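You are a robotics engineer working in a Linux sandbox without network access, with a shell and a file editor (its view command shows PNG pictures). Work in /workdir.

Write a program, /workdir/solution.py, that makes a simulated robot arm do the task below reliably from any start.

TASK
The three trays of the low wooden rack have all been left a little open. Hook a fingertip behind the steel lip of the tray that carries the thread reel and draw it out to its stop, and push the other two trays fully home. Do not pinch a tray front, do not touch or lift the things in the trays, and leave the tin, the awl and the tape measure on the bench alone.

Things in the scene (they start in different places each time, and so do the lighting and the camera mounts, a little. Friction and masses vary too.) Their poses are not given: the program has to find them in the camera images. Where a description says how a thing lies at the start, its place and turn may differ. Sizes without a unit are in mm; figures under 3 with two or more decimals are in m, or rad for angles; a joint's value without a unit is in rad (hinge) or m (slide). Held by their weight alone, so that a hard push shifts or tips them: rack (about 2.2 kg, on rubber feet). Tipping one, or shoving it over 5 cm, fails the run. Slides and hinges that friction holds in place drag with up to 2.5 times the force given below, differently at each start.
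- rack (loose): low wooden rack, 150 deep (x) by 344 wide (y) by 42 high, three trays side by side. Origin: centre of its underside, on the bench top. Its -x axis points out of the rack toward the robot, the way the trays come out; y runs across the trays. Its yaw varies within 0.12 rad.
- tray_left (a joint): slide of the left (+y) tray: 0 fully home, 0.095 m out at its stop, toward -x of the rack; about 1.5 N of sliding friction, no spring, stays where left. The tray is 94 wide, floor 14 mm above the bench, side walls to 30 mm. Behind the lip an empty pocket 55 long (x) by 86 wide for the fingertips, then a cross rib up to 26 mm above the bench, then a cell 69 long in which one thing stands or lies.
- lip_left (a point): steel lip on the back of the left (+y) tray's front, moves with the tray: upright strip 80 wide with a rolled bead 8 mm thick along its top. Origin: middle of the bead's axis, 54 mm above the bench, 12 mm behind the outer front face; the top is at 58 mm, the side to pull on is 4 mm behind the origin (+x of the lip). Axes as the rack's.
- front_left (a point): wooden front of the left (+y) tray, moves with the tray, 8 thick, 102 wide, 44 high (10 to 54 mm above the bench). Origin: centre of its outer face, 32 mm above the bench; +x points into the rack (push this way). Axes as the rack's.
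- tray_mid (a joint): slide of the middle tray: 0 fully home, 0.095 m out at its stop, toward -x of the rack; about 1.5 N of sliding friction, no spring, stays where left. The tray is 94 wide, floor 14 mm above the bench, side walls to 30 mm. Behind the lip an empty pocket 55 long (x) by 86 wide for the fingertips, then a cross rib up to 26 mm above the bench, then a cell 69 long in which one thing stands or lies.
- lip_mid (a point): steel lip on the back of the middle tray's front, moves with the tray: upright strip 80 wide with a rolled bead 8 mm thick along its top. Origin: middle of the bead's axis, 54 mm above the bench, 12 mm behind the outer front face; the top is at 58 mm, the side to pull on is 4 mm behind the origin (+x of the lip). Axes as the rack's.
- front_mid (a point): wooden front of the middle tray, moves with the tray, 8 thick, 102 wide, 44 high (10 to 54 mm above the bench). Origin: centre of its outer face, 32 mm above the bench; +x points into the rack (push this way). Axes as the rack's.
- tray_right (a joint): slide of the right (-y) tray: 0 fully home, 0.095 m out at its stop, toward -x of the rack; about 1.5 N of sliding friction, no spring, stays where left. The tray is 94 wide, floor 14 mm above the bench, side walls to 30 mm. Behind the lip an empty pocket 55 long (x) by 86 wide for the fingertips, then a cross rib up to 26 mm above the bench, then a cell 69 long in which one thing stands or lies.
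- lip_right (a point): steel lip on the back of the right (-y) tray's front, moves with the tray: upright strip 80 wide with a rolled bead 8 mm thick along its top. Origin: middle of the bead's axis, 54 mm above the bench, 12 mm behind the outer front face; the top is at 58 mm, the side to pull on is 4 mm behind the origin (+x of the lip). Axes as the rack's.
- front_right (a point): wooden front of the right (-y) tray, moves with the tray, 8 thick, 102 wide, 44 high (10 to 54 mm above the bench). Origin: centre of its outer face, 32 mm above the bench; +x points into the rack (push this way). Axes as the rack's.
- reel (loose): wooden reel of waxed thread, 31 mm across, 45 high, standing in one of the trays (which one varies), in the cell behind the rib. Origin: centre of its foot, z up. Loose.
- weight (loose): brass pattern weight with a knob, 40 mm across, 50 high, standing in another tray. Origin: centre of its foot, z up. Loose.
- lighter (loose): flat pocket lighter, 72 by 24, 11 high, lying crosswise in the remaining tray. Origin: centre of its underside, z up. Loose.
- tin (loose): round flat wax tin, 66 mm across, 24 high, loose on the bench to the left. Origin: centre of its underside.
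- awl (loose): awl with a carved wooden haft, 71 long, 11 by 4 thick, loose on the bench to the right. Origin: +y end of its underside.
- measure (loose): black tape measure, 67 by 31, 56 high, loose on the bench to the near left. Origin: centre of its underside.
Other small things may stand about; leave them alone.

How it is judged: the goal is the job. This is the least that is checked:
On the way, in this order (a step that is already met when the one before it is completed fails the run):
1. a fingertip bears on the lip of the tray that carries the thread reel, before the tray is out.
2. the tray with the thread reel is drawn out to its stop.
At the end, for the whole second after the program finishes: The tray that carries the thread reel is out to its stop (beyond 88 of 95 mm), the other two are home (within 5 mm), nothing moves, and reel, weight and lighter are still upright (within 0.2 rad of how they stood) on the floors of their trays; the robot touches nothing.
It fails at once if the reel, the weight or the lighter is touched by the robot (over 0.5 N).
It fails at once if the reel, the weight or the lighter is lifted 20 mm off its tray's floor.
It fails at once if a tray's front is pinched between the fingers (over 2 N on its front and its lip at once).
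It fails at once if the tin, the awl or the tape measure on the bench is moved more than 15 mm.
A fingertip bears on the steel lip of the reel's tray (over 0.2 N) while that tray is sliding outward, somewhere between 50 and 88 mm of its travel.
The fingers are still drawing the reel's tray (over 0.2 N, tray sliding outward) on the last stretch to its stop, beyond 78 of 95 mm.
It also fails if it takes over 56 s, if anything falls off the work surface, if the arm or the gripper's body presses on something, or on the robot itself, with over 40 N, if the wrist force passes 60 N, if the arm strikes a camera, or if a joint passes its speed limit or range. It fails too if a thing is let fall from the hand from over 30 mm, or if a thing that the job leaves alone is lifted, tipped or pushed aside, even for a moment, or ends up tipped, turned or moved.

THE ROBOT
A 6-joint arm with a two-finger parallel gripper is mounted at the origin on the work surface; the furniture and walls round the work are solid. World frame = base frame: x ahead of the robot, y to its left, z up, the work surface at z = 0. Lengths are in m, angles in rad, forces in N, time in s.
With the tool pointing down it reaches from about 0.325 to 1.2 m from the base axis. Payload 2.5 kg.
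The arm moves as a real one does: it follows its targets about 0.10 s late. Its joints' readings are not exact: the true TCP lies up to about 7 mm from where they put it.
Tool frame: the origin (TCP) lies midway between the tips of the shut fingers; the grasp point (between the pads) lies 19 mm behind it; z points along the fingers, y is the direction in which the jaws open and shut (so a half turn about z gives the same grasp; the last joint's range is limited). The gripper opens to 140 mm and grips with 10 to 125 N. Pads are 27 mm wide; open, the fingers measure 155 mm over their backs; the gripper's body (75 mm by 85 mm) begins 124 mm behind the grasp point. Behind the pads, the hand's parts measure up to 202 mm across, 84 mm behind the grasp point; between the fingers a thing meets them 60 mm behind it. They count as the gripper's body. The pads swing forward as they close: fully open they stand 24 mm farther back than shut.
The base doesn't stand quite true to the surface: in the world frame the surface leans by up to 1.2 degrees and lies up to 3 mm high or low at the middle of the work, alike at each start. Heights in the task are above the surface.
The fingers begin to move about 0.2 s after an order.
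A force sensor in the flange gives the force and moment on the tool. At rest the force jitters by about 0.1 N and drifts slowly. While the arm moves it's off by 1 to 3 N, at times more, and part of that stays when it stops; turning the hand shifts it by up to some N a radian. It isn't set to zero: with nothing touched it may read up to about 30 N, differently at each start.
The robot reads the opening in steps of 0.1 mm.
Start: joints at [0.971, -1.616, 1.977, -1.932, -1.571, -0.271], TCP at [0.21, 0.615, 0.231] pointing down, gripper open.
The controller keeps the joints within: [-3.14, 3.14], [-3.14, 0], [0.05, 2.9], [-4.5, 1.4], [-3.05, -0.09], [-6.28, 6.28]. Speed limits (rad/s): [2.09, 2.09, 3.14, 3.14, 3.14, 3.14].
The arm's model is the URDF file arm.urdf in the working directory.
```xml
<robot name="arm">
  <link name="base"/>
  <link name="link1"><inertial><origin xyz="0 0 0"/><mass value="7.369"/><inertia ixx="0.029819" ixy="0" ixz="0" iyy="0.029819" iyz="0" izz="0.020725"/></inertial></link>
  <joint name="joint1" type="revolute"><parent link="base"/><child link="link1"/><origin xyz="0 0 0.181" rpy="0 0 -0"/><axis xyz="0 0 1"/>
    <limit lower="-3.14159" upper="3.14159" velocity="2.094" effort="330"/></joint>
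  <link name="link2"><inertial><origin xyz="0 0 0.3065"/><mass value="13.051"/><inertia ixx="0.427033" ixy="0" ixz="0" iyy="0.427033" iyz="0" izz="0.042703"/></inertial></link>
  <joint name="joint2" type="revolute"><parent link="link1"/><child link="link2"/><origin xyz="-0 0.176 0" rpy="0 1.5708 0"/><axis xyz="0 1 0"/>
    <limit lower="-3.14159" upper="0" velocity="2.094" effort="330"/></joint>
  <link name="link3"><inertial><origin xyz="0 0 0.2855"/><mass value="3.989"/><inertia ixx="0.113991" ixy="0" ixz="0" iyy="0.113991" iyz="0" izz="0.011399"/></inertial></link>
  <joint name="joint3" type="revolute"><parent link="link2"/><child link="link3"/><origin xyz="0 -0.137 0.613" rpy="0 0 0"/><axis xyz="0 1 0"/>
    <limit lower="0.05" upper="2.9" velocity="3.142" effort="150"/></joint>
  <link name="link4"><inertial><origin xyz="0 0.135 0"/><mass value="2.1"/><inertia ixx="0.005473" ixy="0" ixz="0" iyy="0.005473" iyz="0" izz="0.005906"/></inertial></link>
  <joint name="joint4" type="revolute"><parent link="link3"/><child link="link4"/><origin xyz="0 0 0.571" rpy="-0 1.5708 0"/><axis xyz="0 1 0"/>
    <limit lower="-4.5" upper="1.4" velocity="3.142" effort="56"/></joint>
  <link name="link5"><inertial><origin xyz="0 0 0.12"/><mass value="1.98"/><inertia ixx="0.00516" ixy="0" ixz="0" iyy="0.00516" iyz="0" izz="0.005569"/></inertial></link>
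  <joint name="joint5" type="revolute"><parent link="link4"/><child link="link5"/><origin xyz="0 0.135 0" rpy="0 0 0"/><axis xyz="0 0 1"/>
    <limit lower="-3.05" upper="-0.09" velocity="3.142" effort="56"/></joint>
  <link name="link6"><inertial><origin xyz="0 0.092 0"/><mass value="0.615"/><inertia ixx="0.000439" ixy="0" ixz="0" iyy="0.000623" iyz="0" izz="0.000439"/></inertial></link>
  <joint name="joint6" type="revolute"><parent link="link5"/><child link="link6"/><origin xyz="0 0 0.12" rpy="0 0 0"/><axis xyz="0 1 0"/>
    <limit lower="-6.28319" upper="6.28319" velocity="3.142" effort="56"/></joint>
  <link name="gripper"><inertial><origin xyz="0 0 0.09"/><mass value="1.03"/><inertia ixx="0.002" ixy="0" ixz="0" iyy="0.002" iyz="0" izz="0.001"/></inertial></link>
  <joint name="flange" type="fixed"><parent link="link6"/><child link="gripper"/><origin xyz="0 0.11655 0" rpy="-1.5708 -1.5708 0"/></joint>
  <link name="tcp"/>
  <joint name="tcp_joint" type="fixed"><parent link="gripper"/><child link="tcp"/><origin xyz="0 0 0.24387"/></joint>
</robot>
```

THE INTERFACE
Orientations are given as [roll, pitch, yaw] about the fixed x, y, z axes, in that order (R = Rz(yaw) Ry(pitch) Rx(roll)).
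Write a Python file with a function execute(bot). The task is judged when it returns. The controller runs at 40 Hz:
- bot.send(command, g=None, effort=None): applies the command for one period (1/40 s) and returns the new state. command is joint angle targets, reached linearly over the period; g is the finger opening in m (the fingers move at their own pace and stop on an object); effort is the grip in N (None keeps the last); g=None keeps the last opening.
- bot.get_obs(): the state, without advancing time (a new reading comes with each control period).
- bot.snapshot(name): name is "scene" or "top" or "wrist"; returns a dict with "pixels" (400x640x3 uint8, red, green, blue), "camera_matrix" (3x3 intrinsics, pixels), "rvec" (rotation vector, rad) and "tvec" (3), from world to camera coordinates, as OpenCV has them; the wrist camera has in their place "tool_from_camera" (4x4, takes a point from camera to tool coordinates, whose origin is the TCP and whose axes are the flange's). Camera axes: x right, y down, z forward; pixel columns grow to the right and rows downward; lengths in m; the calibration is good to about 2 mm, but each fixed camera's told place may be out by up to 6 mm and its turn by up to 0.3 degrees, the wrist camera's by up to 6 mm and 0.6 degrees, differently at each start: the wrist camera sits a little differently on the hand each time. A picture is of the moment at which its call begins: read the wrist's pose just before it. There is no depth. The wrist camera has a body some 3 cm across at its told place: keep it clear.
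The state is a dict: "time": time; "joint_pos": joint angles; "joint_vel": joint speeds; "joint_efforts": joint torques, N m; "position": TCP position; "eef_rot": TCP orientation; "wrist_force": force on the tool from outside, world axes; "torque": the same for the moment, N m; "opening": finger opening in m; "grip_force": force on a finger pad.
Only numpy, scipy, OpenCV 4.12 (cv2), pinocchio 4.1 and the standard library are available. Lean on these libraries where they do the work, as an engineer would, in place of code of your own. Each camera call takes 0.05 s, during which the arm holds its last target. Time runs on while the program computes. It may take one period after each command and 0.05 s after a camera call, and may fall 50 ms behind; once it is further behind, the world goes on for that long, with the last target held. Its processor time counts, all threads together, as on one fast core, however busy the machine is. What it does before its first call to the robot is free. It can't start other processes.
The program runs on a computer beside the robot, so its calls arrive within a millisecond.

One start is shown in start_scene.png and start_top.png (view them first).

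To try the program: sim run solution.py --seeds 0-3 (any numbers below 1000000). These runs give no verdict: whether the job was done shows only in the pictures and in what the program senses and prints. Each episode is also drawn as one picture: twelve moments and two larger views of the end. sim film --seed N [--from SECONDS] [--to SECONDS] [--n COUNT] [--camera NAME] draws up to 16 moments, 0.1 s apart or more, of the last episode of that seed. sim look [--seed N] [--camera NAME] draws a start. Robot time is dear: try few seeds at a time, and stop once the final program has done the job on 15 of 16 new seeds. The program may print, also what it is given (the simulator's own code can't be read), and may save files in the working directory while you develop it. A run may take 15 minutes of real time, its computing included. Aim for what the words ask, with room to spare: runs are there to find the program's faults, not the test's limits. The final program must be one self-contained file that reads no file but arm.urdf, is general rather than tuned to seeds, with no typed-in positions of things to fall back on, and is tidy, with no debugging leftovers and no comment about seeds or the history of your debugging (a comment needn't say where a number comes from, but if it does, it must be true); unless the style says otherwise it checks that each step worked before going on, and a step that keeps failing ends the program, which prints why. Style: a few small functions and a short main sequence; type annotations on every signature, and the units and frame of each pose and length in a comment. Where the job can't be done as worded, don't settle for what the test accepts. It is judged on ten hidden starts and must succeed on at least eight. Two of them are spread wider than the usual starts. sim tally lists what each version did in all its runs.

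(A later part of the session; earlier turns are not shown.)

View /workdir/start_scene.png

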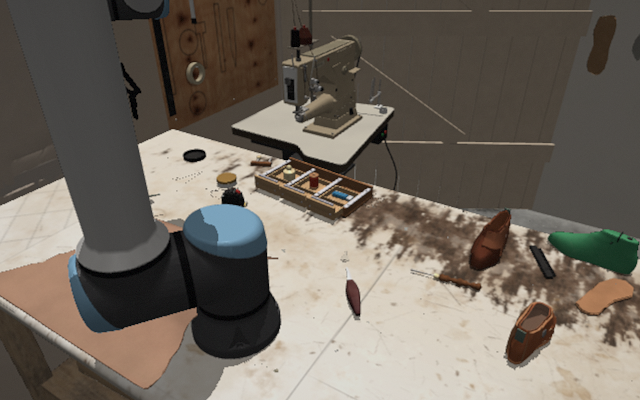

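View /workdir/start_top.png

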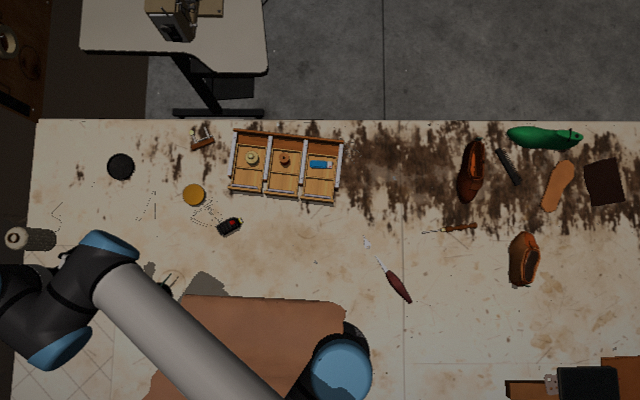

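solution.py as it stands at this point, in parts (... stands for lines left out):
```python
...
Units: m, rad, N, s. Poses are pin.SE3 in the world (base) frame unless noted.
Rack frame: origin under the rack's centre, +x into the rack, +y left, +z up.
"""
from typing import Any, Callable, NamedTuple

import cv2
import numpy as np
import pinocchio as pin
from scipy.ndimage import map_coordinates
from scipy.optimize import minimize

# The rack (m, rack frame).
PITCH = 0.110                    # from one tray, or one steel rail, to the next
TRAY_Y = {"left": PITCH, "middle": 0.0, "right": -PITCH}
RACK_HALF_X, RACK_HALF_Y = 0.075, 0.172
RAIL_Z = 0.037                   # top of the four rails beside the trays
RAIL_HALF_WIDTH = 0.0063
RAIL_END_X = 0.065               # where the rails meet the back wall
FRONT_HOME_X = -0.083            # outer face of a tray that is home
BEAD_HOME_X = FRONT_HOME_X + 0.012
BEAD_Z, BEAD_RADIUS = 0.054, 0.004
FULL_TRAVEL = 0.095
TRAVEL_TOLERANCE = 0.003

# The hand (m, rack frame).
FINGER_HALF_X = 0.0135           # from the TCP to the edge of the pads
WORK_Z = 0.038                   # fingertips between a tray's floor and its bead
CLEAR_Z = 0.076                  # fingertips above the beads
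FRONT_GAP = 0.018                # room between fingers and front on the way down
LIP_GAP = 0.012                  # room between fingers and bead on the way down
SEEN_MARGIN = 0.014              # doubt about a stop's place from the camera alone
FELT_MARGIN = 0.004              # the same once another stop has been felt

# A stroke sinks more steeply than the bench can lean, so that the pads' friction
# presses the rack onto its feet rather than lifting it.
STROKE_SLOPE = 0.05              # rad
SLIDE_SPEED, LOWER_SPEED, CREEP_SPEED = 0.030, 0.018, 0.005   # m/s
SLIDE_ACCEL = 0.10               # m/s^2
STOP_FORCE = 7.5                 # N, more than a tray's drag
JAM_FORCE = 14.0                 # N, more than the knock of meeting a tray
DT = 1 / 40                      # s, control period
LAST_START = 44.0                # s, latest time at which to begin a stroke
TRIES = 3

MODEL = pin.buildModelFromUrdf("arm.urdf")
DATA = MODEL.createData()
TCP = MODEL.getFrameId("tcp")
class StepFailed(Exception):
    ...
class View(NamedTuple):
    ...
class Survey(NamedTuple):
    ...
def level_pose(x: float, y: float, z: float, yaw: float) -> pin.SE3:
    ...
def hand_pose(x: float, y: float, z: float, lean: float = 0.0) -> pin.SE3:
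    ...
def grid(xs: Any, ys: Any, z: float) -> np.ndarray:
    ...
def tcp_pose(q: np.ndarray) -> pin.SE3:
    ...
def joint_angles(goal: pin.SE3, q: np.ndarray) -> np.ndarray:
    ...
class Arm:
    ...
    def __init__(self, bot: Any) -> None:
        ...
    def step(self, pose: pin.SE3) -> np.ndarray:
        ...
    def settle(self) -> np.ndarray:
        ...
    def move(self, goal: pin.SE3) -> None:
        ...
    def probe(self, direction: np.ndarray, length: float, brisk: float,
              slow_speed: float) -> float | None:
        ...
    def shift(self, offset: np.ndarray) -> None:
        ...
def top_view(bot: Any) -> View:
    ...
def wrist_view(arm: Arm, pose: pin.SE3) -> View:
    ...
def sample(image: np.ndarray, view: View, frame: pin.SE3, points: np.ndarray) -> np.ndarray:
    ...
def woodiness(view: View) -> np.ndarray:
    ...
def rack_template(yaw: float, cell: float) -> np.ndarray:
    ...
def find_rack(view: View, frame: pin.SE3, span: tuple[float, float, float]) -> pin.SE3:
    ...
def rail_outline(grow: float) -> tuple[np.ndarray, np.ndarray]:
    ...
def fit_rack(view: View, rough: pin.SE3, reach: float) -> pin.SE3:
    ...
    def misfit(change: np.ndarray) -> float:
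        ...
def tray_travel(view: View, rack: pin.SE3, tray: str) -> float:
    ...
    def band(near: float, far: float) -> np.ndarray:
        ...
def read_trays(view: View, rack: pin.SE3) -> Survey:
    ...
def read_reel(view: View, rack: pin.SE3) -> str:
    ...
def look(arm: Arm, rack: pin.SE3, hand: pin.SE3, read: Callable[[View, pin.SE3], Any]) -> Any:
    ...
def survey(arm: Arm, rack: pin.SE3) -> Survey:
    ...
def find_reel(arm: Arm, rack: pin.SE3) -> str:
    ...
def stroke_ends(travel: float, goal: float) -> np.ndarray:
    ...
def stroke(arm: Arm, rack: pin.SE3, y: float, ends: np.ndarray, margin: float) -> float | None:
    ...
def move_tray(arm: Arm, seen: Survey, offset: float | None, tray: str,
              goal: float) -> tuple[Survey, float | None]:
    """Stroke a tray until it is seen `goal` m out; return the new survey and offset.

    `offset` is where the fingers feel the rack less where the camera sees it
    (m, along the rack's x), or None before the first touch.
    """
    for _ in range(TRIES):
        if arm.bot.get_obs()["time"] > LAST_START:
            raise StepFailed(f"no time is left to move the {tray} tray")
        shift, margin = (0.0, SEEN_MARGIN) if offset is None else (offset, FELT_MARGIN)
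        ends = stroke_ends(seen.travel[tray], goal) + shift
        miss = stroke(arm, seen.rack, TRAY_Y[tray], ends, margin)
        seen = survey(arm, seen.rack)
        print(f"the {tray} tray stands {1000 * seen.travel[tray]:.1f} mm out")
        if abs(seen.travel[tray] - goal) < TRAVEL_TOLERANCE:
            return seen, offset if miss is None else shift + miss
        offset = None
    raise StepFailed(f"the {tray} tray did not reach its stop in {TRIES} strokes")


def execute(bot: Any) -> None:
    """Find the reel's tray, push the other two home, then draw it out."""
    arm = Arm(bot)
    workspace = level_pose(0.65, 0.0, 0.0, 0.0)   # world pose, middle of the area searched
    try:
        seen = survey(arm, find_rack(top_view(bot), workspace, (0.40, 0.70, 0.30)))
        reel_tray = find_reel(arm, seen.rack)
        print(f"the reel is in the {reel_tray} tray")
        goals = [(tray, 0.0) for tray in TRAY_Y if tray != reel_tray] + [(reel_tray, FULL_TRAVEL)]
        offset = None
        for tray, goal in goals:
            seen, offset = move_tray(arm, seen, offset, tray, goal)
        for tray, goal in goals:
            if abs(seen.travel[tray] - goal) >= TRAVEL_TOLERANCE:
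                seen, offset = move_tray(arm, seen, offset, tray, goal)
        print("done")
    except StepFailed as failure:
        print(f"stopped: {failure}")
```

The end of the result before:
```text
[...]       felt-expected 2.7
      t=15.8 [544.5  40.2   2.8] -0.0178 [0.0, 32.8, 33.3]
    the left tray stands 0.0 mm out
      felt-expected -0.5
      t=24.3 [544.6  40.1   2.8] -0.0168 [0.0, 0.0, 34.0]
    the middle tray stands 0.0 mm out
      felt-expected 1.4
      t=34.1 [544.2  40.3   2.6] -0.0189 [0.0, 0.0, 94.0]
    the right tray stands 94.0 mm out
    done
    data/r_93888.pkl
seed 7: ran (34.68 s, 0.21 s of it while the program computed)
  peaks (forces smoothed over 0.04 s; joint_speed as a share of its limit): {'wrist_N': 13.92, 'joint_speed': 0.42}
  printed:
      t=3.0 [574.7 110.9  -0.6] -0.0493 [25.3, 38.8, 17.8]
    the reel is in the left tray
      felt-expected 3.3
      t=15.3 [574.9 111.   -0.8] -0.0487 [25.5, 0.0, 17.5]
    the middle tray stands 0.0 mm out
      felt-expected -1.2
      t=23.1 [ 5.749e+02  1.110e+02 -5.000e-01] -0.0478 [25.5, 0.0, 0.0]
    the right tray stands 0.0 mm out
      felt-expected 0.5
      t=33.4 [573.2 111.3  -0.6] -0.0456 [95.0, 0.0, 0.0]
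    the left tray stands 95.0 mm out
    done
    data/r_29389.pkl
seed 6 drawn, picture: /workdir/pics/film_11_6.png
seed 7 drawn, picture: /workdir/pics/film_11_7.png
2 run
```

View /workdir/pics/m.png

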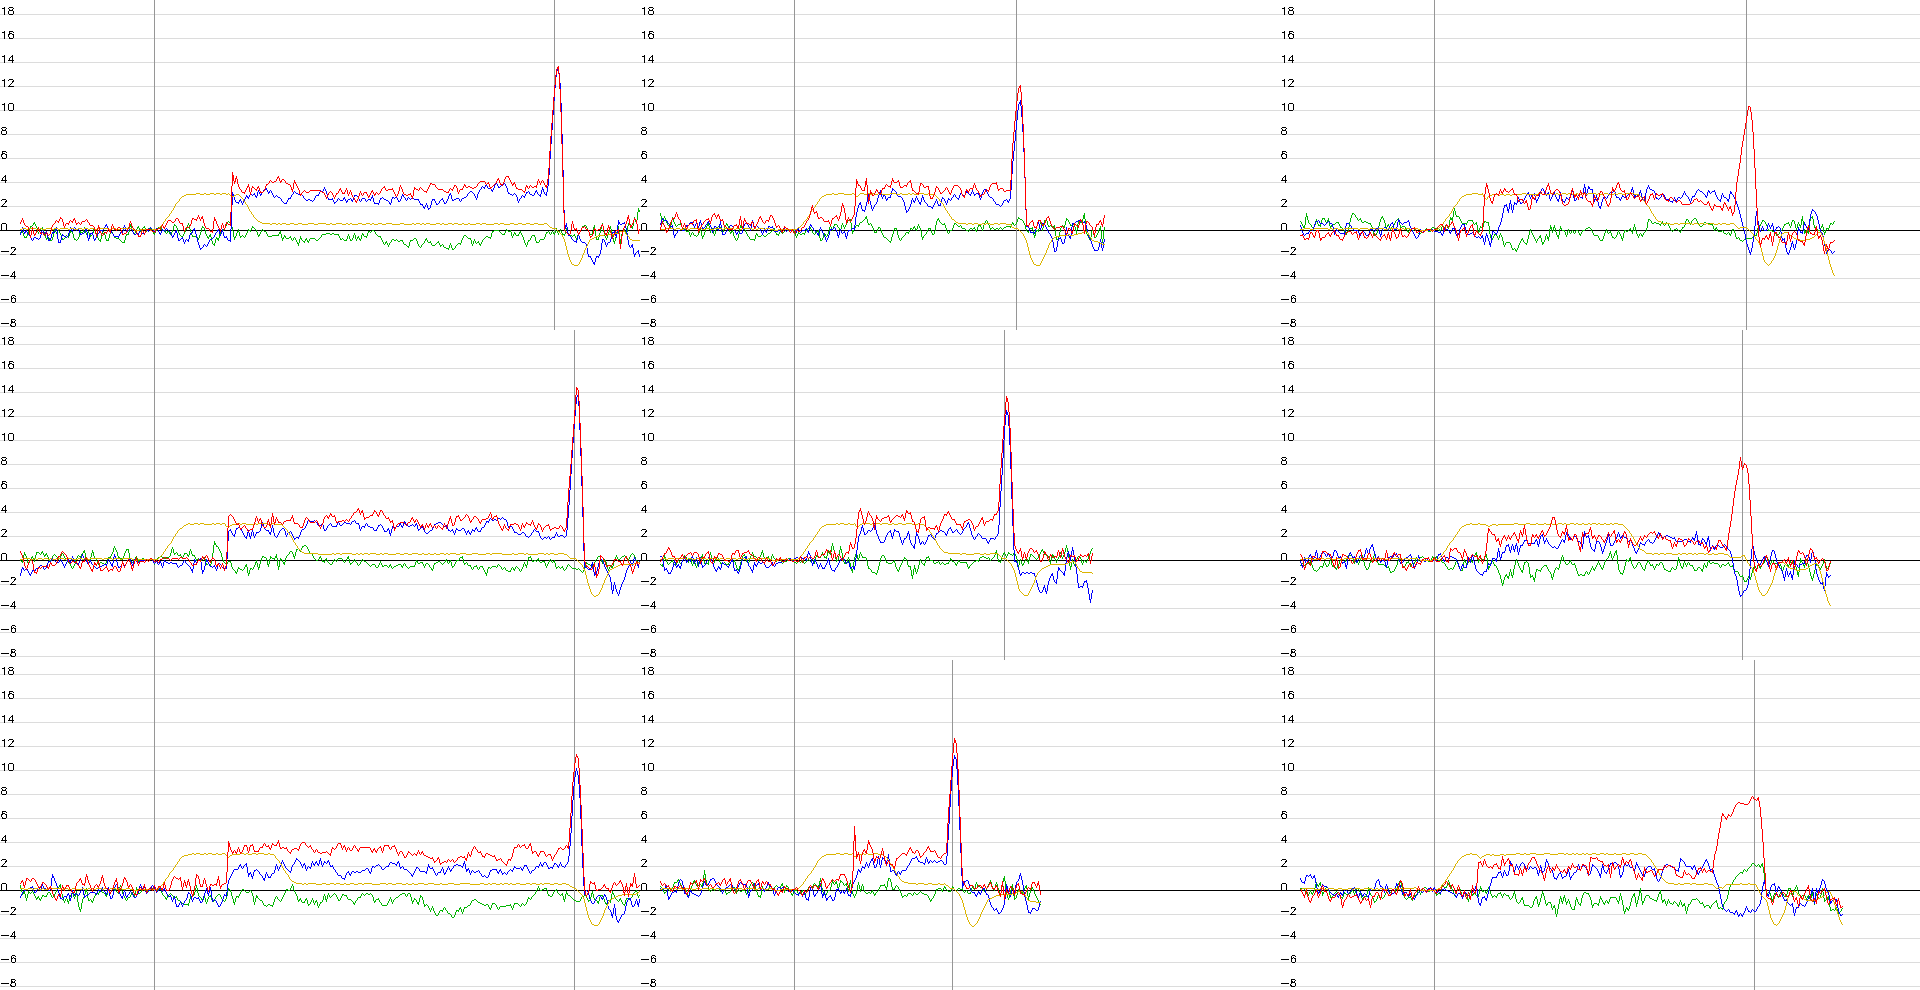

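```bash
cd /workdir; sim film --seed 7 --from 24 --to 33 --n 9 --camera wrist | tee o; cp $(grep -o '/workdir/pics/.*png' o) pics/n.png; sed -n 60,330p solution.py
```

View /workdir/pics/n.png

```text
picture: /workdir/pics/part_0_7.png
    camera_from_world: pin.SE3


class Survey(NamedTuple):
    rack: pin.SE3                # rack frame in the world
    travel: dict[str, float]     # m that each tray stands out from home


# ---------------------------------------------------------------- geometry

def level_pose(x: float, y: float, z: float, yaw: float) -> pin.SE3:
    """Upright frame at x, y, z (m), turned by yaw (rad), in its parent frame."""
    return pin.SE3(pin.rpy.rpyToMatrix(0.0, 0.0, yaw), np.array([x, y, z]))


def hand_pose(x: float, y: float, z: float, lean: float = 0.0) -> pin.SE3:
    """TCP at x, y, z (m, rack frame), fingers down, or `lean` rad toward -x."""
    return pin.SE3(pin.rpy.rpyToMatrix(np.pi, lean, 0.0), np.array([x, y, z]))


def grid(xs: Any, ys: Any, z: float) -> np.ndarray:
    """Points (m) of a level grid, of shape (len(xs), len(ys), 3)."""
    x, y = np.meshgrid(xs, ys, indexing="ij")
    return np.stack([x, y, np.full_like(x, z)], axis=-1)


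def tcp_pose(q: np.ndarray) -> pin.SE3:
    """World pose of the TCP at joint angles q (rad)."""
    pin.framesForwardKinematics(MODEL, DATA, q)
    return DATA.oMf[TCP].copy()


def joint_angles(goal: pin.SE3, q: np.ndarray) -> np.ndarray:
    """Joint angles (rad) near q that put the TCP at the world pose `goal`."""
    for _ in range(20):
        error = pin.log6(tcp_pose(q).actInv(goal)).vector
        in_range = np.all((q > MODEL.lowerPositionLimit) & (q < MODEL.upperPositionLimit))
        if in_range and np.linalg.norm(error) < 1e-6:
            return q
        q = q + np.linalg.solve(pin.computeFrameJacobian(MODEL, DATA, q, TCP), error)
    raise StepFailed(f"the arm cannot reach {goal.translation.round(3)}")


# ------------------------------------------------------------------ motion

class Arm:
    """Straight moves of the shut fingers."""

    def __init__(self, bot: Any) -> None:
        self.bot = bot
        self.target = np.array(bot.get_obs()["joint_pos"])   # rad, last sent

    def step(self, pose: pin.SE3) -> np.ndarray:
        """Aim at a world pose for one period; return the wrist force (N, world)."""
        self.target = joint_angles(pose, self.target)
        return np.array(self.bot.send(self.target, 0.0, 20.0)["wrist_force"])

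    def settle(self) -> np.ndarray:
        """Let the arm come to rest; return the wrist force there (N, world)."""
        pose = tcp_pose(self.target)
        return np.mean([self.step(pose) for _ in range(12)][-4:], axis=0)

    def move(self, goal: pin.SE3) -> None:
        """Go through free space to a world pose, at about 0.3 m/s and 0.8 rad/s."""
        start = tcp_pose(self.target)
        shift = goal.translation - start.translation
        turn = pin.log3(start.rotation.T @ goal.rotation)
        duration = 0.35 + max(np.linalg.norm(shift) / 0.3, np.linalg.norm(turn) / 0.8)
        for t in np.linspace(0, 1, int(duration / DT) + 1)[1:]:
            s = t * t * (3 - 2 * t)
            self.step(pin.SE3(start.rotation @ pin.exp3(s * turn), start.translation + s * shift))

    def probe(self, direction: np.ndarray, length: float, brisk: float,
              slow_speed: float) -> float | None:
        """Go `length` m along a world unit vector, at slow_speed m/s after `brisk` m.

        Return how far the TCP got (m) if something stopped it, else None.
        """
        rest = self.settle()
        start = tcp_pose(self.target)
        distance = speed = 0.0
        while distance < length:
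            room = max(brisk - distance, 0.0)
            speed = min(speed + SLIDE_ACCEL * DT, SLIDE_SPEED,
                        np.sqrt(slow_speed ** 2 + 2 * SLIDE_ACCEL * room))
            distance += speed * DT
            force = self.step(pin.SE3(start.rotation, start.translation + distance * direction))
            if (rest - force) @ direction > (JAM_FORCE if room else STOP_FORCE):
                return float((self.bot.get_obs()["position"] - start.translation) @ direction)
        return None

    def shift(self, offset: np.ndarray) -> None:
        """Move by an offset (m, world axes) without turning."""
        self.move(pin.SE3(np.eye(3), offset) * tcp_pose(self.target))


# ------------------------------------------------------------------ vision

def top_view(bot: Any) -> View:
    """Picture from the fixed overhead camera."""
    shot = bot.snapshot("top")
    camera = pin.SE3(cv2.Rodrigues(np.array(shot["rvec"]))[0], np.array(shot["tvec"]))
    return View(shot["pixels"].astype(np.float32), shot["camera_matrix"], camera)


def wrist_view(arm: Arm, pose: pin.SE3) -> View:
    """Picture from the wrist camera with the TCP at rest at a world pose."""
    arm.move(pose)
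    arm.settle()
    tool = tcp_pose(np.array(arm.bot.get_obs()["joint_pos"]))
    shot = arm.bot.snapshot("wrist")
    camera = (tool * pin.SE3(np.array(shot["tool_from_camera"]))).inverse()
    return View(shot["pixels"].astype(np.float32), shot["camera_matrix"], camera)


def sample(image: np.ndarray, view: View, frame: pin.SE3, points: np.ndarray) -> np.ndarray:
    """Values of a one-channel image of the view at points (m) given in `frame`."""
    camera = view.camera_from_world * frame
    u, v, w = np.moveaxis(
        (points @ camera.rotation.T + camera.translation) @ view.intrinsics.T, -1, 0)
    return map_coordinates(image, [v / w, u / w], order=1)


def woodiness(view: View) -> np.ndarray:
    """Warmth of each pixel's colour: near 0 on steel and near 1 on wood, lit or shaded."""
    red, blue = view.rgb[..., 0], view.rgb[..., 2]
    return np.clip((red - blue) / (red + blue + 20) / 0.3, 0, 1)


def rack_template(yaw: float, cell: float) -> np.ndarray:
    """Filter for steel rails set in wood, turned by yaw (rad), `cell` m a pixel."""
    points = grid(np.arange(-45, 46) * cell, np.arange(-70, 71) * cell, 0.0)
    x, y, _ = np.moveaxis(points @ pin.rpy.rpyToMatrix(0.0, 0.0, yaw), -1, 0)
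    inside = (np.abs(x) < RACK_HALF_X) & (np.abs(y) < RACK_HALF_Y)
    from_rail = np.abs(y % PITCH - PITCH / 2)
    rails = inside & (from_rail < 0.005) & (x < RAIL_END_X)
    back = inside & (from_rail < 0.005) & (x > RAIL_END_X)
    trays = inside & (from_rail > 0.010) & (from_rail < 0.030)
    return 0.7 * trays / trays.sum() + 0.3 * back / back.sum() - rails / rails.sum()


def find_rack(view: View, frame: pin.SE3, span: tuple[float, float, float]) -> pin.SE3:
    """Rough world pose of the rack, lying within +-span (x m, y m, yaw rad) of `frame`."""
    cell = 0.003
    points = grid(np.arange(-span[0], span[0], cell), np.arange(-span[1], span[1], cell), RAIL_Z)
    plan = sample(woodiness(view), view, frame, points)
    yaws = np.arange(-span[2], span[2] + 0.01, 0.02)
    scores = np.array([cv2.filter2D(plan, -1, rack_template(yaw, cell)) for yaw in yaws])
    if scores.max() < 0.25:
        raise StepFailed("the rack is not to be seen")
    k, i, j = np.unravel_index(scores.argmax(), scores.shape)
    return frame * level_pose(points[i, j, 0], points[i, j, 1], 0.0, yaws[k])


def rail_outline(grow: float) -> tuple[np.ndarray, np.ndarray]:
    """Points (m, rack frame) `grow` m outside the rails' tray sides and far ends."""
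    half_gap = PITCH / 2 - RAIL_HALF_WIDTH - grow
    sides = [y + sign * half_gap for y in TRAY_Y.values() for sign in (-1, 1)]
    ends = np.add.outer(np.arange(-1.5, 2) * PITCH, [-0.003, 0.0, 0.003]).ravel()
    return (grid(np.linspace(-0.06, 0.055, 30), sides, RAIL_Z),
            grid([RAIL_END_X + grow], ends, RAIL_Z))


def fit_rack(view: View, rough: pin.SE3, reach: float) -> pin.SE3:
    """World pose of the rack, height included, fitted to rail edges up to `reach` m off."""
    wood = cv2.GaussianBlur(woodiness(view), (0, 0), 700 * reach)   # blur in pixels
    edges = list(zip(rail_outline(reach), rail_outline(-reach)))

    def misfit(change: np.ndarray) -> float:
        """Minus the edges' contrast, the rack moved by x, y, z (m) and yaw (rad)."""
        rack = rough * level_pose(*change)
        return np.mean([np.mean(sample(wood, view, rack, inner) - sample(wood, view, rack, outer))
                        for outer, inner in edges])

    simplex = reach * np.vstack([np.zeros(4), np.diag([1, 1, 2, 6])])
    fit = minimize(misfit, np.zeros(4), method="Nelder-Mead",
                   options={"initial_simplex": simplex, "xatol": 1e-4, "fatol": 1e-3})
    if fit.fun > -0.2:
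        raise StepFailed("the rack's rails do not match the wrist picture")
    return rough * level_pose(*fit.x)


def tray_travel(view: View, rack: pin.SE3, tray: str) -> float:
    """How far a tray is out (m), from where its steel bead meets its wooden front."""
    travels = np.arange(-0.010, FULL_TRAVEL + 0.010, 0.00025)
    edge = grid(BEAD_HOME_X - BEAD_RADIUS - travels,
                TRAY_Y[tray] + np.linspace(-0.028, 0.028, 25), BEAD_Z)
    wood = woodiness(view)

    def band(near: float, far: float) -> np.ndarray:
        points = np.array([edge + [x, 0, 0] for x in np.linspace(near, far, 6)])
        return sample(wood, view, rack, points).mean(axis=(0, 2))

    front, bead, pocket = band(-0.0004, -0.005), band(0.0004, 0.005), band(0.025, 0.045)
    scores = np.maximum(pocket - bead, 0) * (front - bead)
    if scores.max() < 0.06:
        raise StepFailed(f"the lip of the {tray} tray is not to be seen")
    return float(np.clip(travels[scores.argmax()], 0.0, FULL_TRAVEL))


def read_trays(view: View, rack: pin.SE3) -> Survey:
    """Measure the rack, which lies near the world pose `rack`, and its trays."""
    rack = find_rack(view, rack, (0.15, 0.33, 0.06))
    for reach in (0.004, 0.0025, 0.0015):
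        rack = fit_rack(view, rack, reach)
    return Survey(rack, {tray: tray_travel(view, rack, tray) for tray in TRAY_Y})


def read_reel(view: View, rack: pin.SE3) -> str:
    """Name the tray that shows the reel's red thread; `rack` is a world pose."""
    red, green, blue = np.moveaxis(view.rgb, -1, 0)
    redness = (red - 2 * green + blue) / (red + green + blue + 30)   # near 0 on wood
    cell = grid(np.arange(-0.060, 0.050, 0.001), np.arange(-0.045, 0.045, 0.001), 0.030)
    patch = (18, 12)             # mm, too large for the lighter's red button to fill
    score = {tray: cv2.blur(sample(redness, view, rack, cell + [0, y, 0]), patch).max()
             for tray, y in TRAY_Y.items()}
    _, second, best = sorted(score, key=score.get)
    if score[best] < score[second] + 0.025:
        raise StepFailed("no tray clearly shows the reel's thread")
    return best


def look(arm: Arm, rack: pin.SE3, hand: pin.SE3, read: Callable[[View, pin.SE3], Any]) -> Any:
    """Read a wrist picture taken from `hand` (rack frame); try higher up if unclear."""
    for rise in 0.02 * np.arange(TRIES):
        try:
            return read(wrist_view(arm, rack * level_pose(0.0, 0.0, rise, 0.0) * hand), rack)
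        except StepFailed as failure:
            print(failure)
    raise StepFailed(f"{TRIES} wrist pictures in a row were unclear")


def survey(arm: Arm, rack: pin.SE3) -> Survey:
    """Look down on the rack (world pose), the fingers showing between two lips."""
    return look(arm, rack, hand_pose(-0.105, -0.045, 0.25), read_trays)


def find_reel(arm: Arm, rack: pin.SE3) -> str:
    """Look aslant at the rack (world pose), to see the thread under the reel's top."""
    return look(arm, rack, hand_pose(0.0, -0.01, 0.17, lean=0.35), read_reel)


# -------------------------------------------------------------------- task

def stroke_ends(travel: float, goal: float) -> np.ndarray:
    """First and last x of the TCP (m, rack frame) to take a tray from `travel` to `goal` m."""
    if goal == 0.0:              # push on the front
        home_x, gap = FRONT_HOME_X - FINGER_HALF_X, -FRONT_GAP
    else:                        # hook behind the lip
        home_x, gap = BEAD_HOME_X + BEAD_RADIUS + FINGER_HALF_X, LIP_GAP
    return np.array([home_x - travel + gap, home_x - goal])


def stroke(arm: Arm, rack: pin.SE3, y: float, ends: np.ndarray, margin: float) -> float | None:
    """Lower the fingers, slide a tray until its stop is felt, let go and lift off.

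    Return how far along x the stop lay from ends[1], or None if it was not felt
    within `margin` of there. All in m, rack frame; `rack` is a world pose.
    """
    length, sign = abs(ends[1] - ends[0]), np.sign(ends[1] - ends[0])
    ahead, up = sign * rack.rotation[:, 0], rack.rotation[:, 2]
    above = rack * hand_pose(ends[0], y, CLEAR_Z)
    arm.move(above)
    if arm.probe(-up, CLEAR_Z - WORK_Z, 0.0, LOWER_SPEED) is not None:
        print("the fingers met something on the way down")
        arm.move(above)
        return None
    direction = np.cos(STROKE_SLOPE) * ahead - np.sin(STROKE_SLOPE) * up
    reached = arm.probe(direction, length + margin, length - margin, CREEP_SPEED)
    arm.shift(-0.008 * ahead)
    arm.shift((CLEAR_Z - WORK_Z + STROKE_SLOPE * length) * up)
```

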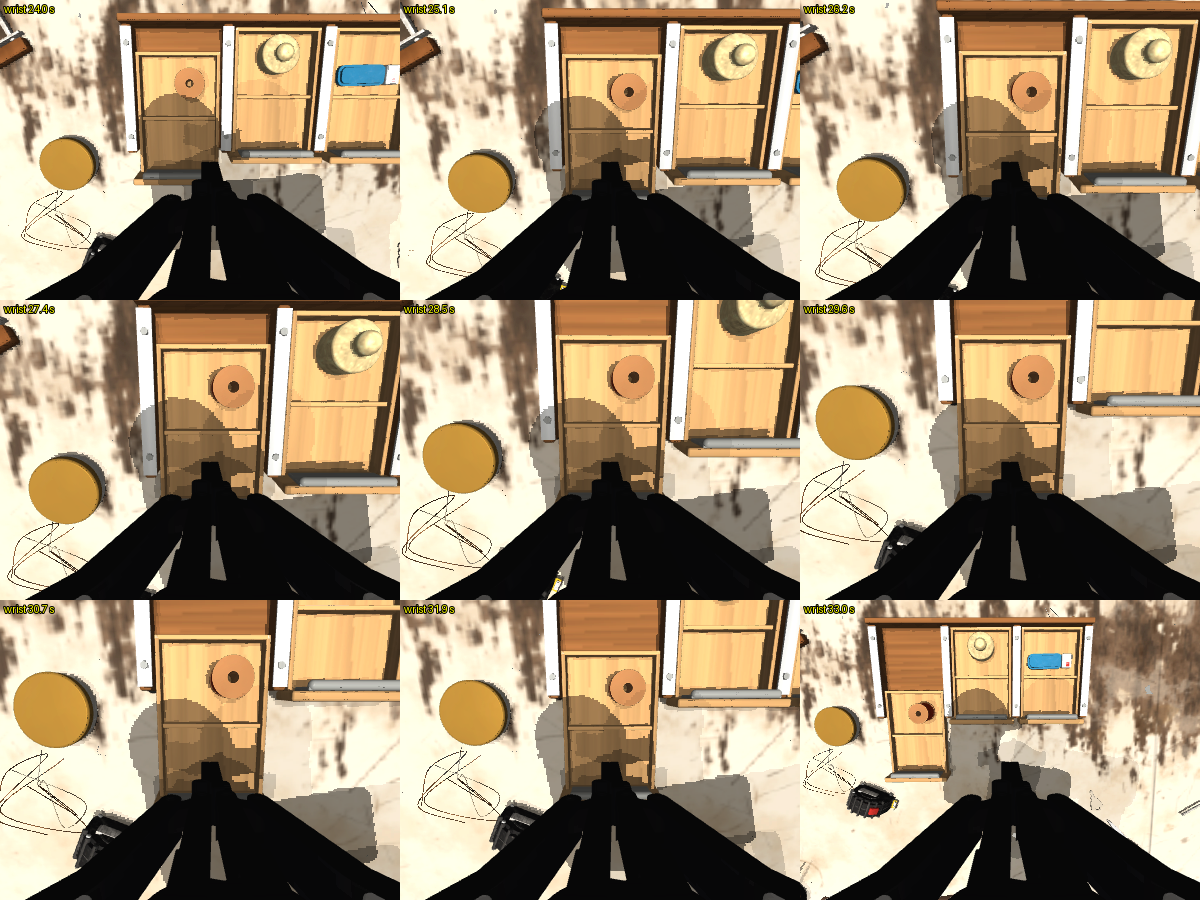

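```bash
cd /workdir; python3 - <<'E'
s=open('solution.py').read()
def r(a,b):
    global s
    assert s.count(a)==1,a; s=s.replace(a,b)
r("import pinocchio as pin\n","import pinocchio as pin\nfrom numpy.typing import ArrayLike\n")
r("xs: Any, ys: Any","xs: ArrayLike, ys: ArrayLike")
r("self.target, 0.0, 20.0)","self.target, 0.0, GRIP_FORCE)")
r("DT = 1 / 40 ","GRIP_FORCE = 20.0                # N, holds the fingers shut\nDT = 1 / 40 ")
r("    cell = 0.003\n","    cell = 0.003                 # m\n")
r("""-> np.ndarray:
        points = np.array([edge""",'''-> np.ndarray:
        """Mean woodiness from `near` to `far` m behind the edge, for each travel."""
        points = np.array([edge''')
r("(0.004, 0.0025, 0.0015):","(0.004, 0.0025, 0.0015):   # m, coarse to fine")
r("    cell = grid(np.arange(-0.060","    # Where the thing in the middle tray can be (m, rack frame).\n    cell = grid(np.arange(-0.060")
r("hand_pose(-0.105, -0.045, 0.25)","hand_pose(*SURVEY_POSE)")
r("hand_pose(0.0, -0.01, 0.17, lean=0.35)","hand_pose(*SLANT_POSE)")
r("\n# A stroke sinks","SURVEY_POSE = (-0.105, -0.045, 0.25, 0.0)   # TCP x, y, z and lean (rad) for pictures\nSLANT_POSE = (0.0, -0.01, 0.17, 0.35)\n\n# A stroke sinks")
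r("SEEN_MARGIN = 0.014 ","RELEASE_GAP = 0.008              # room between fingers and tray on the way up\nSEEN_MARGIN = 0.014 ")
r("-0.008 * ahead","-RELEASE_GAP * ahead")
r('''        print(f"the {tray} tray stands {1000 * seen.travel[tray]:.1f} mm out")
''','''        print(f"the {tray} tray stands {1000 * seen.travel[tray]:.1f} mm out;",
              "no stop was felt" if miss is None else "its stop was felt")
''')
i=s.index("def execute")
s=s[:i]+'''def arrange_trays(arm: Arm, seen: Survey, reel_tray: str) -> Survey:
    """Move each tray to its stop, the reel's last, then put right any that has crept."""
    goals = [(tray, 0.0) for tray in TRAY_Y if tray != reel_tray] + [(reel_tray, FULL_TRAVEL)]
    offset = None
    for tray, goal in goals:
        seen, offset = move_tray(arm, seen, offset, tray, goal)
    for tray, goal in goals:
        if abs(seen.travel[tray] - goal) >= TRAVEL_TOLERANCE:
            seen, offset = move_tray(arm, seen, offset, tray, goal)
    return seen


def execute(bot: Any) -> None:
    """Find the reel's tray, push the other two home, then draw it out."""
    arm = Arm(bot)
    workspace = level_pose(0.65, 0.0, 0.0, 0.0)   # world pose, middle of the area searched
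    try:
        before = survey(arm, find_rack(top_view(bot), workspace, (0.40, 0.70, 0.30)))
        reel_tray = find_reel(arm, before.rack)
        print(f"the reel is in the {reel_tray} tray")
        after = arrange_trays(arm, before, reel_tray)
        moved = np.linalg.norm(after.rack.translation - before.rack.translation)   # m
        print(f"done; the rack has shifted {1000 * moved:.1f} mm")
    except StepFailed as failure:
        print(f"stopped: {failure}")
'''
open('solution.py','w').write(s)
E
python3 - <<'E'
from solution import *
class B:
    def __init__(s): s.q=np.array([0.971,-1.616,1.977,-1.932,-1.571,-0.271]); s.v=0; s.m=0
    def get_obs(s): return dict(joint_pos=s.q,wrist_force=np.zeros(3))
    def send(s,q,*a): s.v=max(s.v,(abs(q-s.q)*40/MODEL.velocityLimit).max()); s.m=max(s.m,q[2]); s.q=q; return s.get_obs()
for x,y,yaw in [(.48,0,.2),(.48,-.25,-.2),(.48,.25,.2),(.66,-.25,.2),(.66,.25,-.2)]:
    b=B();a=Arm(b);r=level_pose(x,y,0,yaw);a.move(r*hand_pose(*SURVEY_POSE));a.move(r*hand_pose(*SLANT_POSE))
    for ty in TRAY_Y.values():
        for g in (0.,.095): stroke(a,r,ty,stroke_ends(.045,g),.014)
    print(x,y,round(b.v,2),round(b.m,2))
E
sim run solution.py --seeds 100-105 | tee f1.txt
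```

```text
0.48 0 0.55 2.72
0.48 -0.25 0.67 2.65
0.48 0.25 0.45 2.65
0.66 -0.25 0.49 2.42
0.66 0.25 0.36 2.42
seed 100: ran (35.88 s, 0.16 s of it while the program computed)
  peaks (forces smoothed over 0.04 s; joint_speed as a share of its limit): {'wrist_N': 17.48, 'joint_speed': 0.45}
  printed:
    the reel is in the middle tray
    the left tray stands 0.0 mm out; its stop was felt
    the right tray stands 0.0 mm out; its stop was felt
    the middle tray stands 94.8 mm out; its stop was felt
    done; the rack has shifted 0.2 mm
seed 101: ran (35.71 s, 0.13 s of it while the program computed)
  peaks (forces smoothed over 0.04 s; joint_speed as a share of its limit): {'wrist_N': 15.2, 'joint_speed': 0.46}
  printed:
    the reel is in the left tray
    the middle tray stands 0.0 mm out; its stop was felt
    the right tray stands 0.0 mm out; its stop was felt
    the left tray stands 95.0 mm out; its stop was felt
    done; the rack has shifted 0.4 mm
seed 102: ran (33.76 s, 0.16 s of it while the program computed)
  peaks (forces smoothed over 0.04 s; joint_speed as a share of its limit): {'wrist_N': 15.74, 'joint_speed': 0.49}
  printed:
    the reel is in the left tray
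    the middle tray stands 0.0 mm out; its stop was felt
    the right tray stands 0.0 mm out; its stop was felt
    the left tray stands 95.0 mm out; its stop was felt
    done; the rack has shifted 0.1 mm
seed 103: ran (35.36 s, 0.16 s of it while the program computed)
  peaks (forces smoothed over 0.04 s; joint_speed as a share of its limit): {'wrist_N': 14.63, 'joint_speed': 0.46}
  printed:
    the reel is in the right tray
    the left tray stands 0.0 mm out; its stop was felt
    the middle tray stands 0.0 mm out; its stop was felt
    the right tray stands 94.0 mm out; its stop was felt
    done; the rack has shifted 0.2 mm
seed 104: ran (35.12 s, 0.12 s of it while the program computed)
  peaks (forces smoothed over 0.04 s; joint_speed as a share of its limit): {'wrist_N': 17.46, 'joint_speed': 0.46}
  printed:
    the reel is in the right tray
    the left tray stands 0.0 mm out; its stop was felt
    the middle tray stands 0.0 mm out; its stop was felt
    the right tray stands 94.8 mm out; its stop was felt
    done; the rack has shifted 0.4 mm
seed 105: ran (34.12 s, 0.12 s of it while the program computed)
  peaks (forces smoothed over 0.04 s; joint_speed as a share of its limit): {'wrist_N': 16.29, 'joint_speed': 0.45}
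  printed:
    the reel is in the middle tray
    the left tray stands 0.0 mm out; its stop was felt
    the right tray stands 0.0 mm out; its stop was felt
    the middle tray stands 94.5 mm out; its stop was felt
    done; the rack has shifted 0.3 mm
seed 100 drawn, picture: /workdir/pics/film_17_100.png
seed 101 drawn, picture: /workdir/pics/film_17_101.png
seed 102 drawn, picture: /workdir/pics/film_17_102.png
seed 103 drawn, picture: /workdir/pics/film_17_103.png
seed 104 drawn, picture: /workdir/pics/film_17_104.png
seed 105 drawn, picture: /workdir/pics/film_17_105.png
6 run
```

```bash
cd /workdir; sim run solution.py --seeds 106-110 > f2.txt; grep -q stopped f2.txt || sim run solution.py --seeds 111-115 > f3.txt; cat f2.txt f3.txt | grep -v drawn | sed 's/peaks (.*)//'; python3 - <<'E'
import re,cv2,numpy as np
fs=re.findall(r'/workdir/pics/\S+png',''.join(open(f'f{i}.txt').read() for i in (1,2,3)))
a=[]
for f in fs:
    im=cv2.resize(cv2.imread(f)[675:1075,:600],(480,320),interpolation=cv2.INTER_AREA);cv2.putText(im,f[-7:-4],(210,310),0,.8,(0,255,255),2);a.append(im)
cv2.imwrite('pics/n.png',np.vstack([np.hstack(a[i:i+4]) for i in range(0,16,4)]))
E
```

View /workdir/pics/n.png

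```text
seed 106: ran (34.05 s, 0.2 s of it while the program computed)
  : {'wrist_N': 15.7, 'joint_speed': 0.46}
  printed:
    the reel is in the left tray
    the middle tray stands 0.0 mm out; its stop was felt
    the right tray stands 0.0 mm out; its stop was felt
    the left tray stands 95.0 mm out; its stop was felt
    done; the rack has shifted 0.1 mm
seed 107: ran (33.58 s, 0.13 s of it while the program computed)
  : {'wrist_N': 16.16, 'joint_speed': 0.52}
  printed:
    the reel is in the left tray
    the middle tray stands 0.0 mm out; its stop was felt
    the right tray stands 0.0 mm out; its stop was felt
    the left tray stands 95.0 mm out; its stop was felt
    done; the rack has shifted 0.8 mm
seed 108: ran (35.49 s, 0.17 s of it while the program computed)
  : {'wrist_N': 15.84, 'joint_speed': 0.48}
  printed:
    the reel is in the left tray
    the middle tray stands 0.0 mm out; its stop was felt
    the right tray stands 0.0 mm out; its stop was felt
    the left tray stands 95.0 mm out; its stop was felt
    done; the rack has shifted 0.1 mm
seed 109: ran (33.73 s, 0.16 s of it while the program computed)
  : {'wrist_N': 16.12, 'joint_speed': 0.45}
  printed:
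    the reel is in the right tray
    the left tray stands 0.0 mm out; its stop was felt
    the middle tray stands 0.0 mm out; its stop was felt
    the right tray stands 95.0 mm out; its stop was felt
    done; the rack has shifted 0.3 mm
seed 110: ran (34.94 s, 0.12 s of it while the program computed)
  : {'wrist_N': 15.87, 'joint_speed': 0.45}
  printed:
    the reel is in the left tray
    the middle tray stands 0.0 mm out; its stop was felt
    the right tray stands 0.0 mm out; its stop was felt
    the left tray stands 95.0 mm out; its stop was felt
    done; the rack has shifted 0.4 mm
5 run
seed 111: ran (33.74 s, 0.14 s of it while the program computed)
  : {'wrist_N': 15.11, 'joint_speed': 0.45}
  printed:
    the reel is in the left tray
    the middle tray stands 0.0 mm out; its stop was felt
    the right tray stands 0.0 mm out; its stop was felt
    the left tray stands 95.0 mm out; its stop was felt
    done; the rack has shifted 0.1 mm
seed 112: ran (34.17 s, 0.17 s of it while the program computed)
  : {'wrist_N': 16.56, 'joint_speed': 0.41}
  printed:
    the reel is in the left tray
    the middle tray stands 0.0 mm out; its stop was felt
    the right tray stands 0.0 mm out; its stop was felt
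    the left tray stands 95.0 mm out; its stop was felt
    done; the rack has shifted 1.1 mm
seed 113: ran (34.16 s, 0.16 s of it while the program computed)
  : {'wrist_N': 15.3, 'joint_speed': 0.54}
  printed:
    the reel is in the left tray
    the middle tray stands 0.0 mm out; its stop was felt
    the right tray stands 0.0 mm out; its stop was felt
    the left tray stands 94.8 mm out; its stop was felt
    done; the rack has shifted 0.2 mm
seed 114: ran (35.03 s, 0.16 s of it while the program computed)
  : {'wrist_N': 15.99, 'joint_speed': 0.52}
  printed:
    the reel is in the left tray
    the middle tray stands 0.0 mm out; its stop was felt
    the right tray stands 0.0 mm out; its stop was felt
    the left tray stands 95.0 mm out; its stop was felt
    done; the rack has shifted 0.1 mm
seed 115: ran (33.35 s, 0.12 s of it while the program computed)
  : {'wrist_N': 14.41, 'joint_speed': 0.43}
  printed:
    the reel is in the middle tray
    the left tray stands 0.8 mm out; its stop was felt
    the right tray stands 0.0 mm out; its stop was felt
    the middle tray stands 94.5 mm out; its stop was felt
    done; the rack has shifted 0.3 mm
5 run
```

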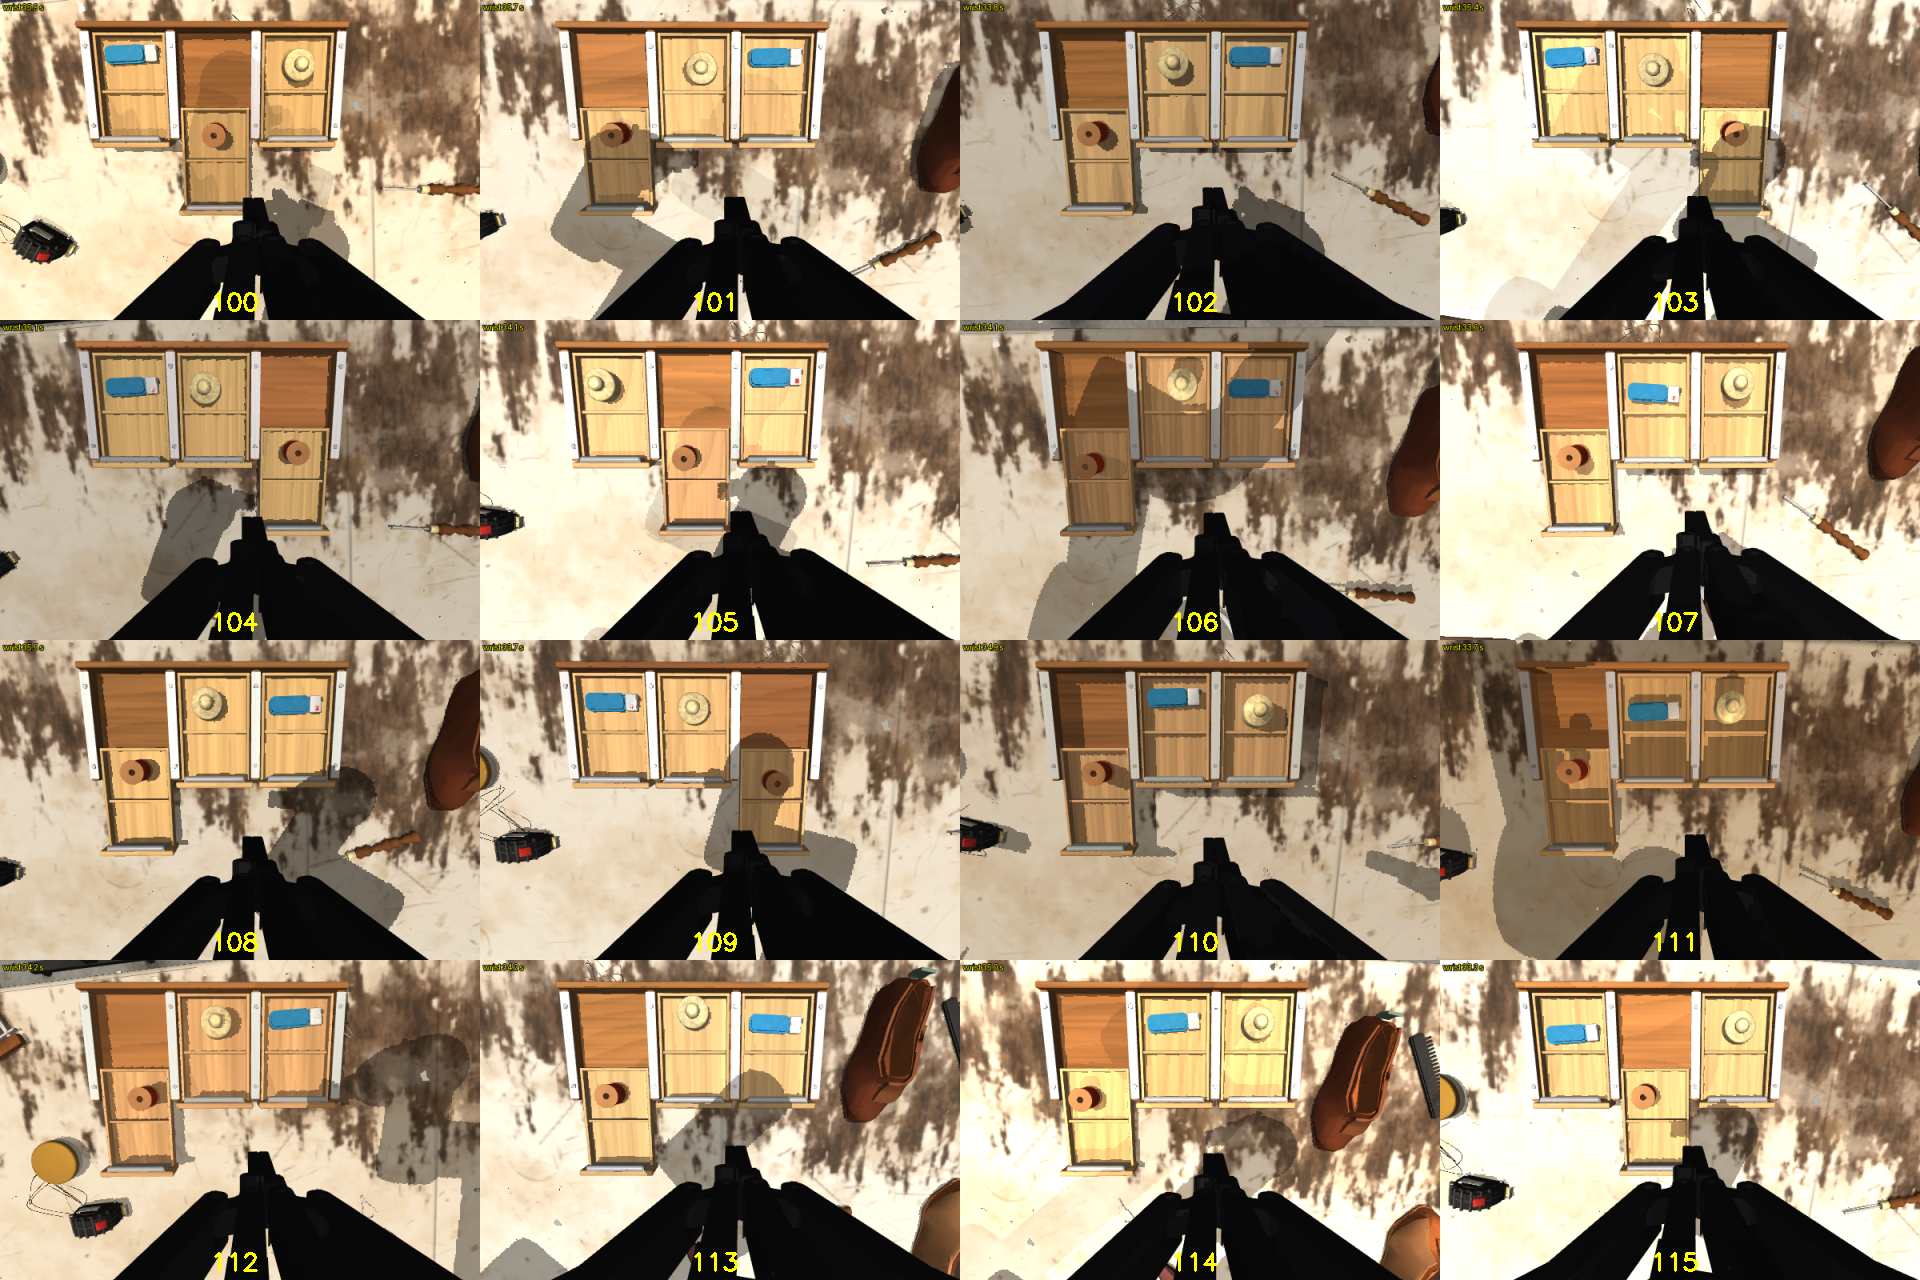

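```bash
cd /workdir; mkdir -p dev; mv base.py probe0.py probe1.py t.py dbg.py wrap.txt plot.py stress.py out.txt o f?.txt data dev/; rm -rf __pycache__; sim tally; ls; sed -n 1,58p solution.py
```

```text
version 1, probe0.py: 1 runs, on seeds 0; peak wrist force 0 N, highest fall 0 mm, largest shift of a thing to be left alone 0 mm
version 2, probe1.py: 3 runs, on seeds 0,5-6; peak wrist force 2 N, highest fall 0 mm, largest shift of a thing to be left alone 0 mm
version 3, dbg.py: 1 runs, on seeds 0; peak wrist force 22 N, highest fall 0 mm, largest shift of a thing to be left alone 0 mm
version 4, dbg.py: 3 runs, on seeds 0-2; peak wrist force 16 N, highest fall 0 mm, largest shift of a thing to be left alone 0 mm
version 5, dbg.py: 3 runs, on seeds 1,6-7; peak wrist force 18 N, highest fall 0 mm, largest shift of a thing to be left alone 0 mm
version 6, solution.py as it stands: 16 runs, on seeds 100-115; peak wrist force 18 N, highest fall 0 mm, largest shift of a thing to be left alone 0 mm
arm.urdf
dev
pics
solution.py
start_scene.png
start_top.png
"""Push two trays of the rack home and draw out the one with the thread reel.

The fingers stay shut and serve as one blunt hook, so nothing can be pinched.
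Units: m, rad, N, s. Poses are pin.SE3 in the world (base) frame unless noted.
Rack frame: origin under the rack's centre, +x into the rack, +y left, +z up.
"""
from typing import Any, Callable, NamedTuple

import cv2
import numpy as np
import pinocchio as pin
from numpy.typing import ArrayLike
from scipy.ndimage import map_coordinates
from scipy.optimize import minimize

# The rack (m, rack frame).
PITCH = 0.110                    # from one tray, or one steel rail, to the next
TRAY_Y = {"left": PITCH, "middle": 0.0, "right": -PITCH}
RACK_HALF_X, RACK_HALF_Y = 0.075, 0.172
RAIL_Z = 0.037                   # top of the four rails beside the trays
RAIL_HALF_WIDTH = 0.0063
RAIL_END_X = 0.065               # where the rails meet the back wall
FRONT_HOME_X = -0.083            # outer face of a tray that is home
BEAD_HOME_X = FRONT_HOME_X + 0.012
BEAD_Z, BEAD_RADIUS = 0.054, 0.004
FULL_TRAVEL = 0.095
TRAVEL_TOLERANCE = 0.003

# The hand (m, rack frame).
FINGER_HALF_X = 0.0135           # from the TCP to the edge of the pads
WORK_Z = 0.038                   # fingertips between a tray's floor and its bead
CLEAR_Z = 0.076                  # fingertips above the beads
FRONT_GAP = 0.018                # room between fingers and front on the way down
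LIP_GAP = 0.012                  # room between fingers and bead on the way down
RELEASE_GAP = 0.008              # room between fingers and tray on the way up
SEEN_MARGIN = 0.014              # doubt about a stop's place from the camera alone
FELT_MARGIN = 0.004              # the same once another stop has been felt
SURVEY_POSE = (-0.105, -0.045, 0.25, 0.0)   # TCP x, y, z and lean (rad) for pictures
SLANT_POSE = (0.0, -0.01, 0.17, 0.35)

# A stroke sinks more steeply than the bench can lean, so that the pads' friction
# presses the rack onto its feet rather than lifting it.
STROKE_SLOPE = 0.05              # rad
SLIDE_SPEED, LOWER_SPEED, CREEP_SPEED = 0.030, 0.018, 0.005   # m/s
SLIDE_ACCEL = 0.10               # m/s^2
STOP_FORCE = 7.5                 # N, more than a tray's drag
JAM_FORCE = 14.0                 # N, more than the knock of meeting a tray
GRIP_FORCE = 20.0                # N, holds the fingers shut
DT = 1 / 40                      # s, control period
LAST_START = 44.0                # s, latest time at which to begin a stroke
TRIES = 3

MODEL = pin.buildModelFromUrdf("arm.urdf")
DATA = MODEL.createData()
TCP = MODEL.getFrameId("tcp")


class StepFailed(Exception):
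```

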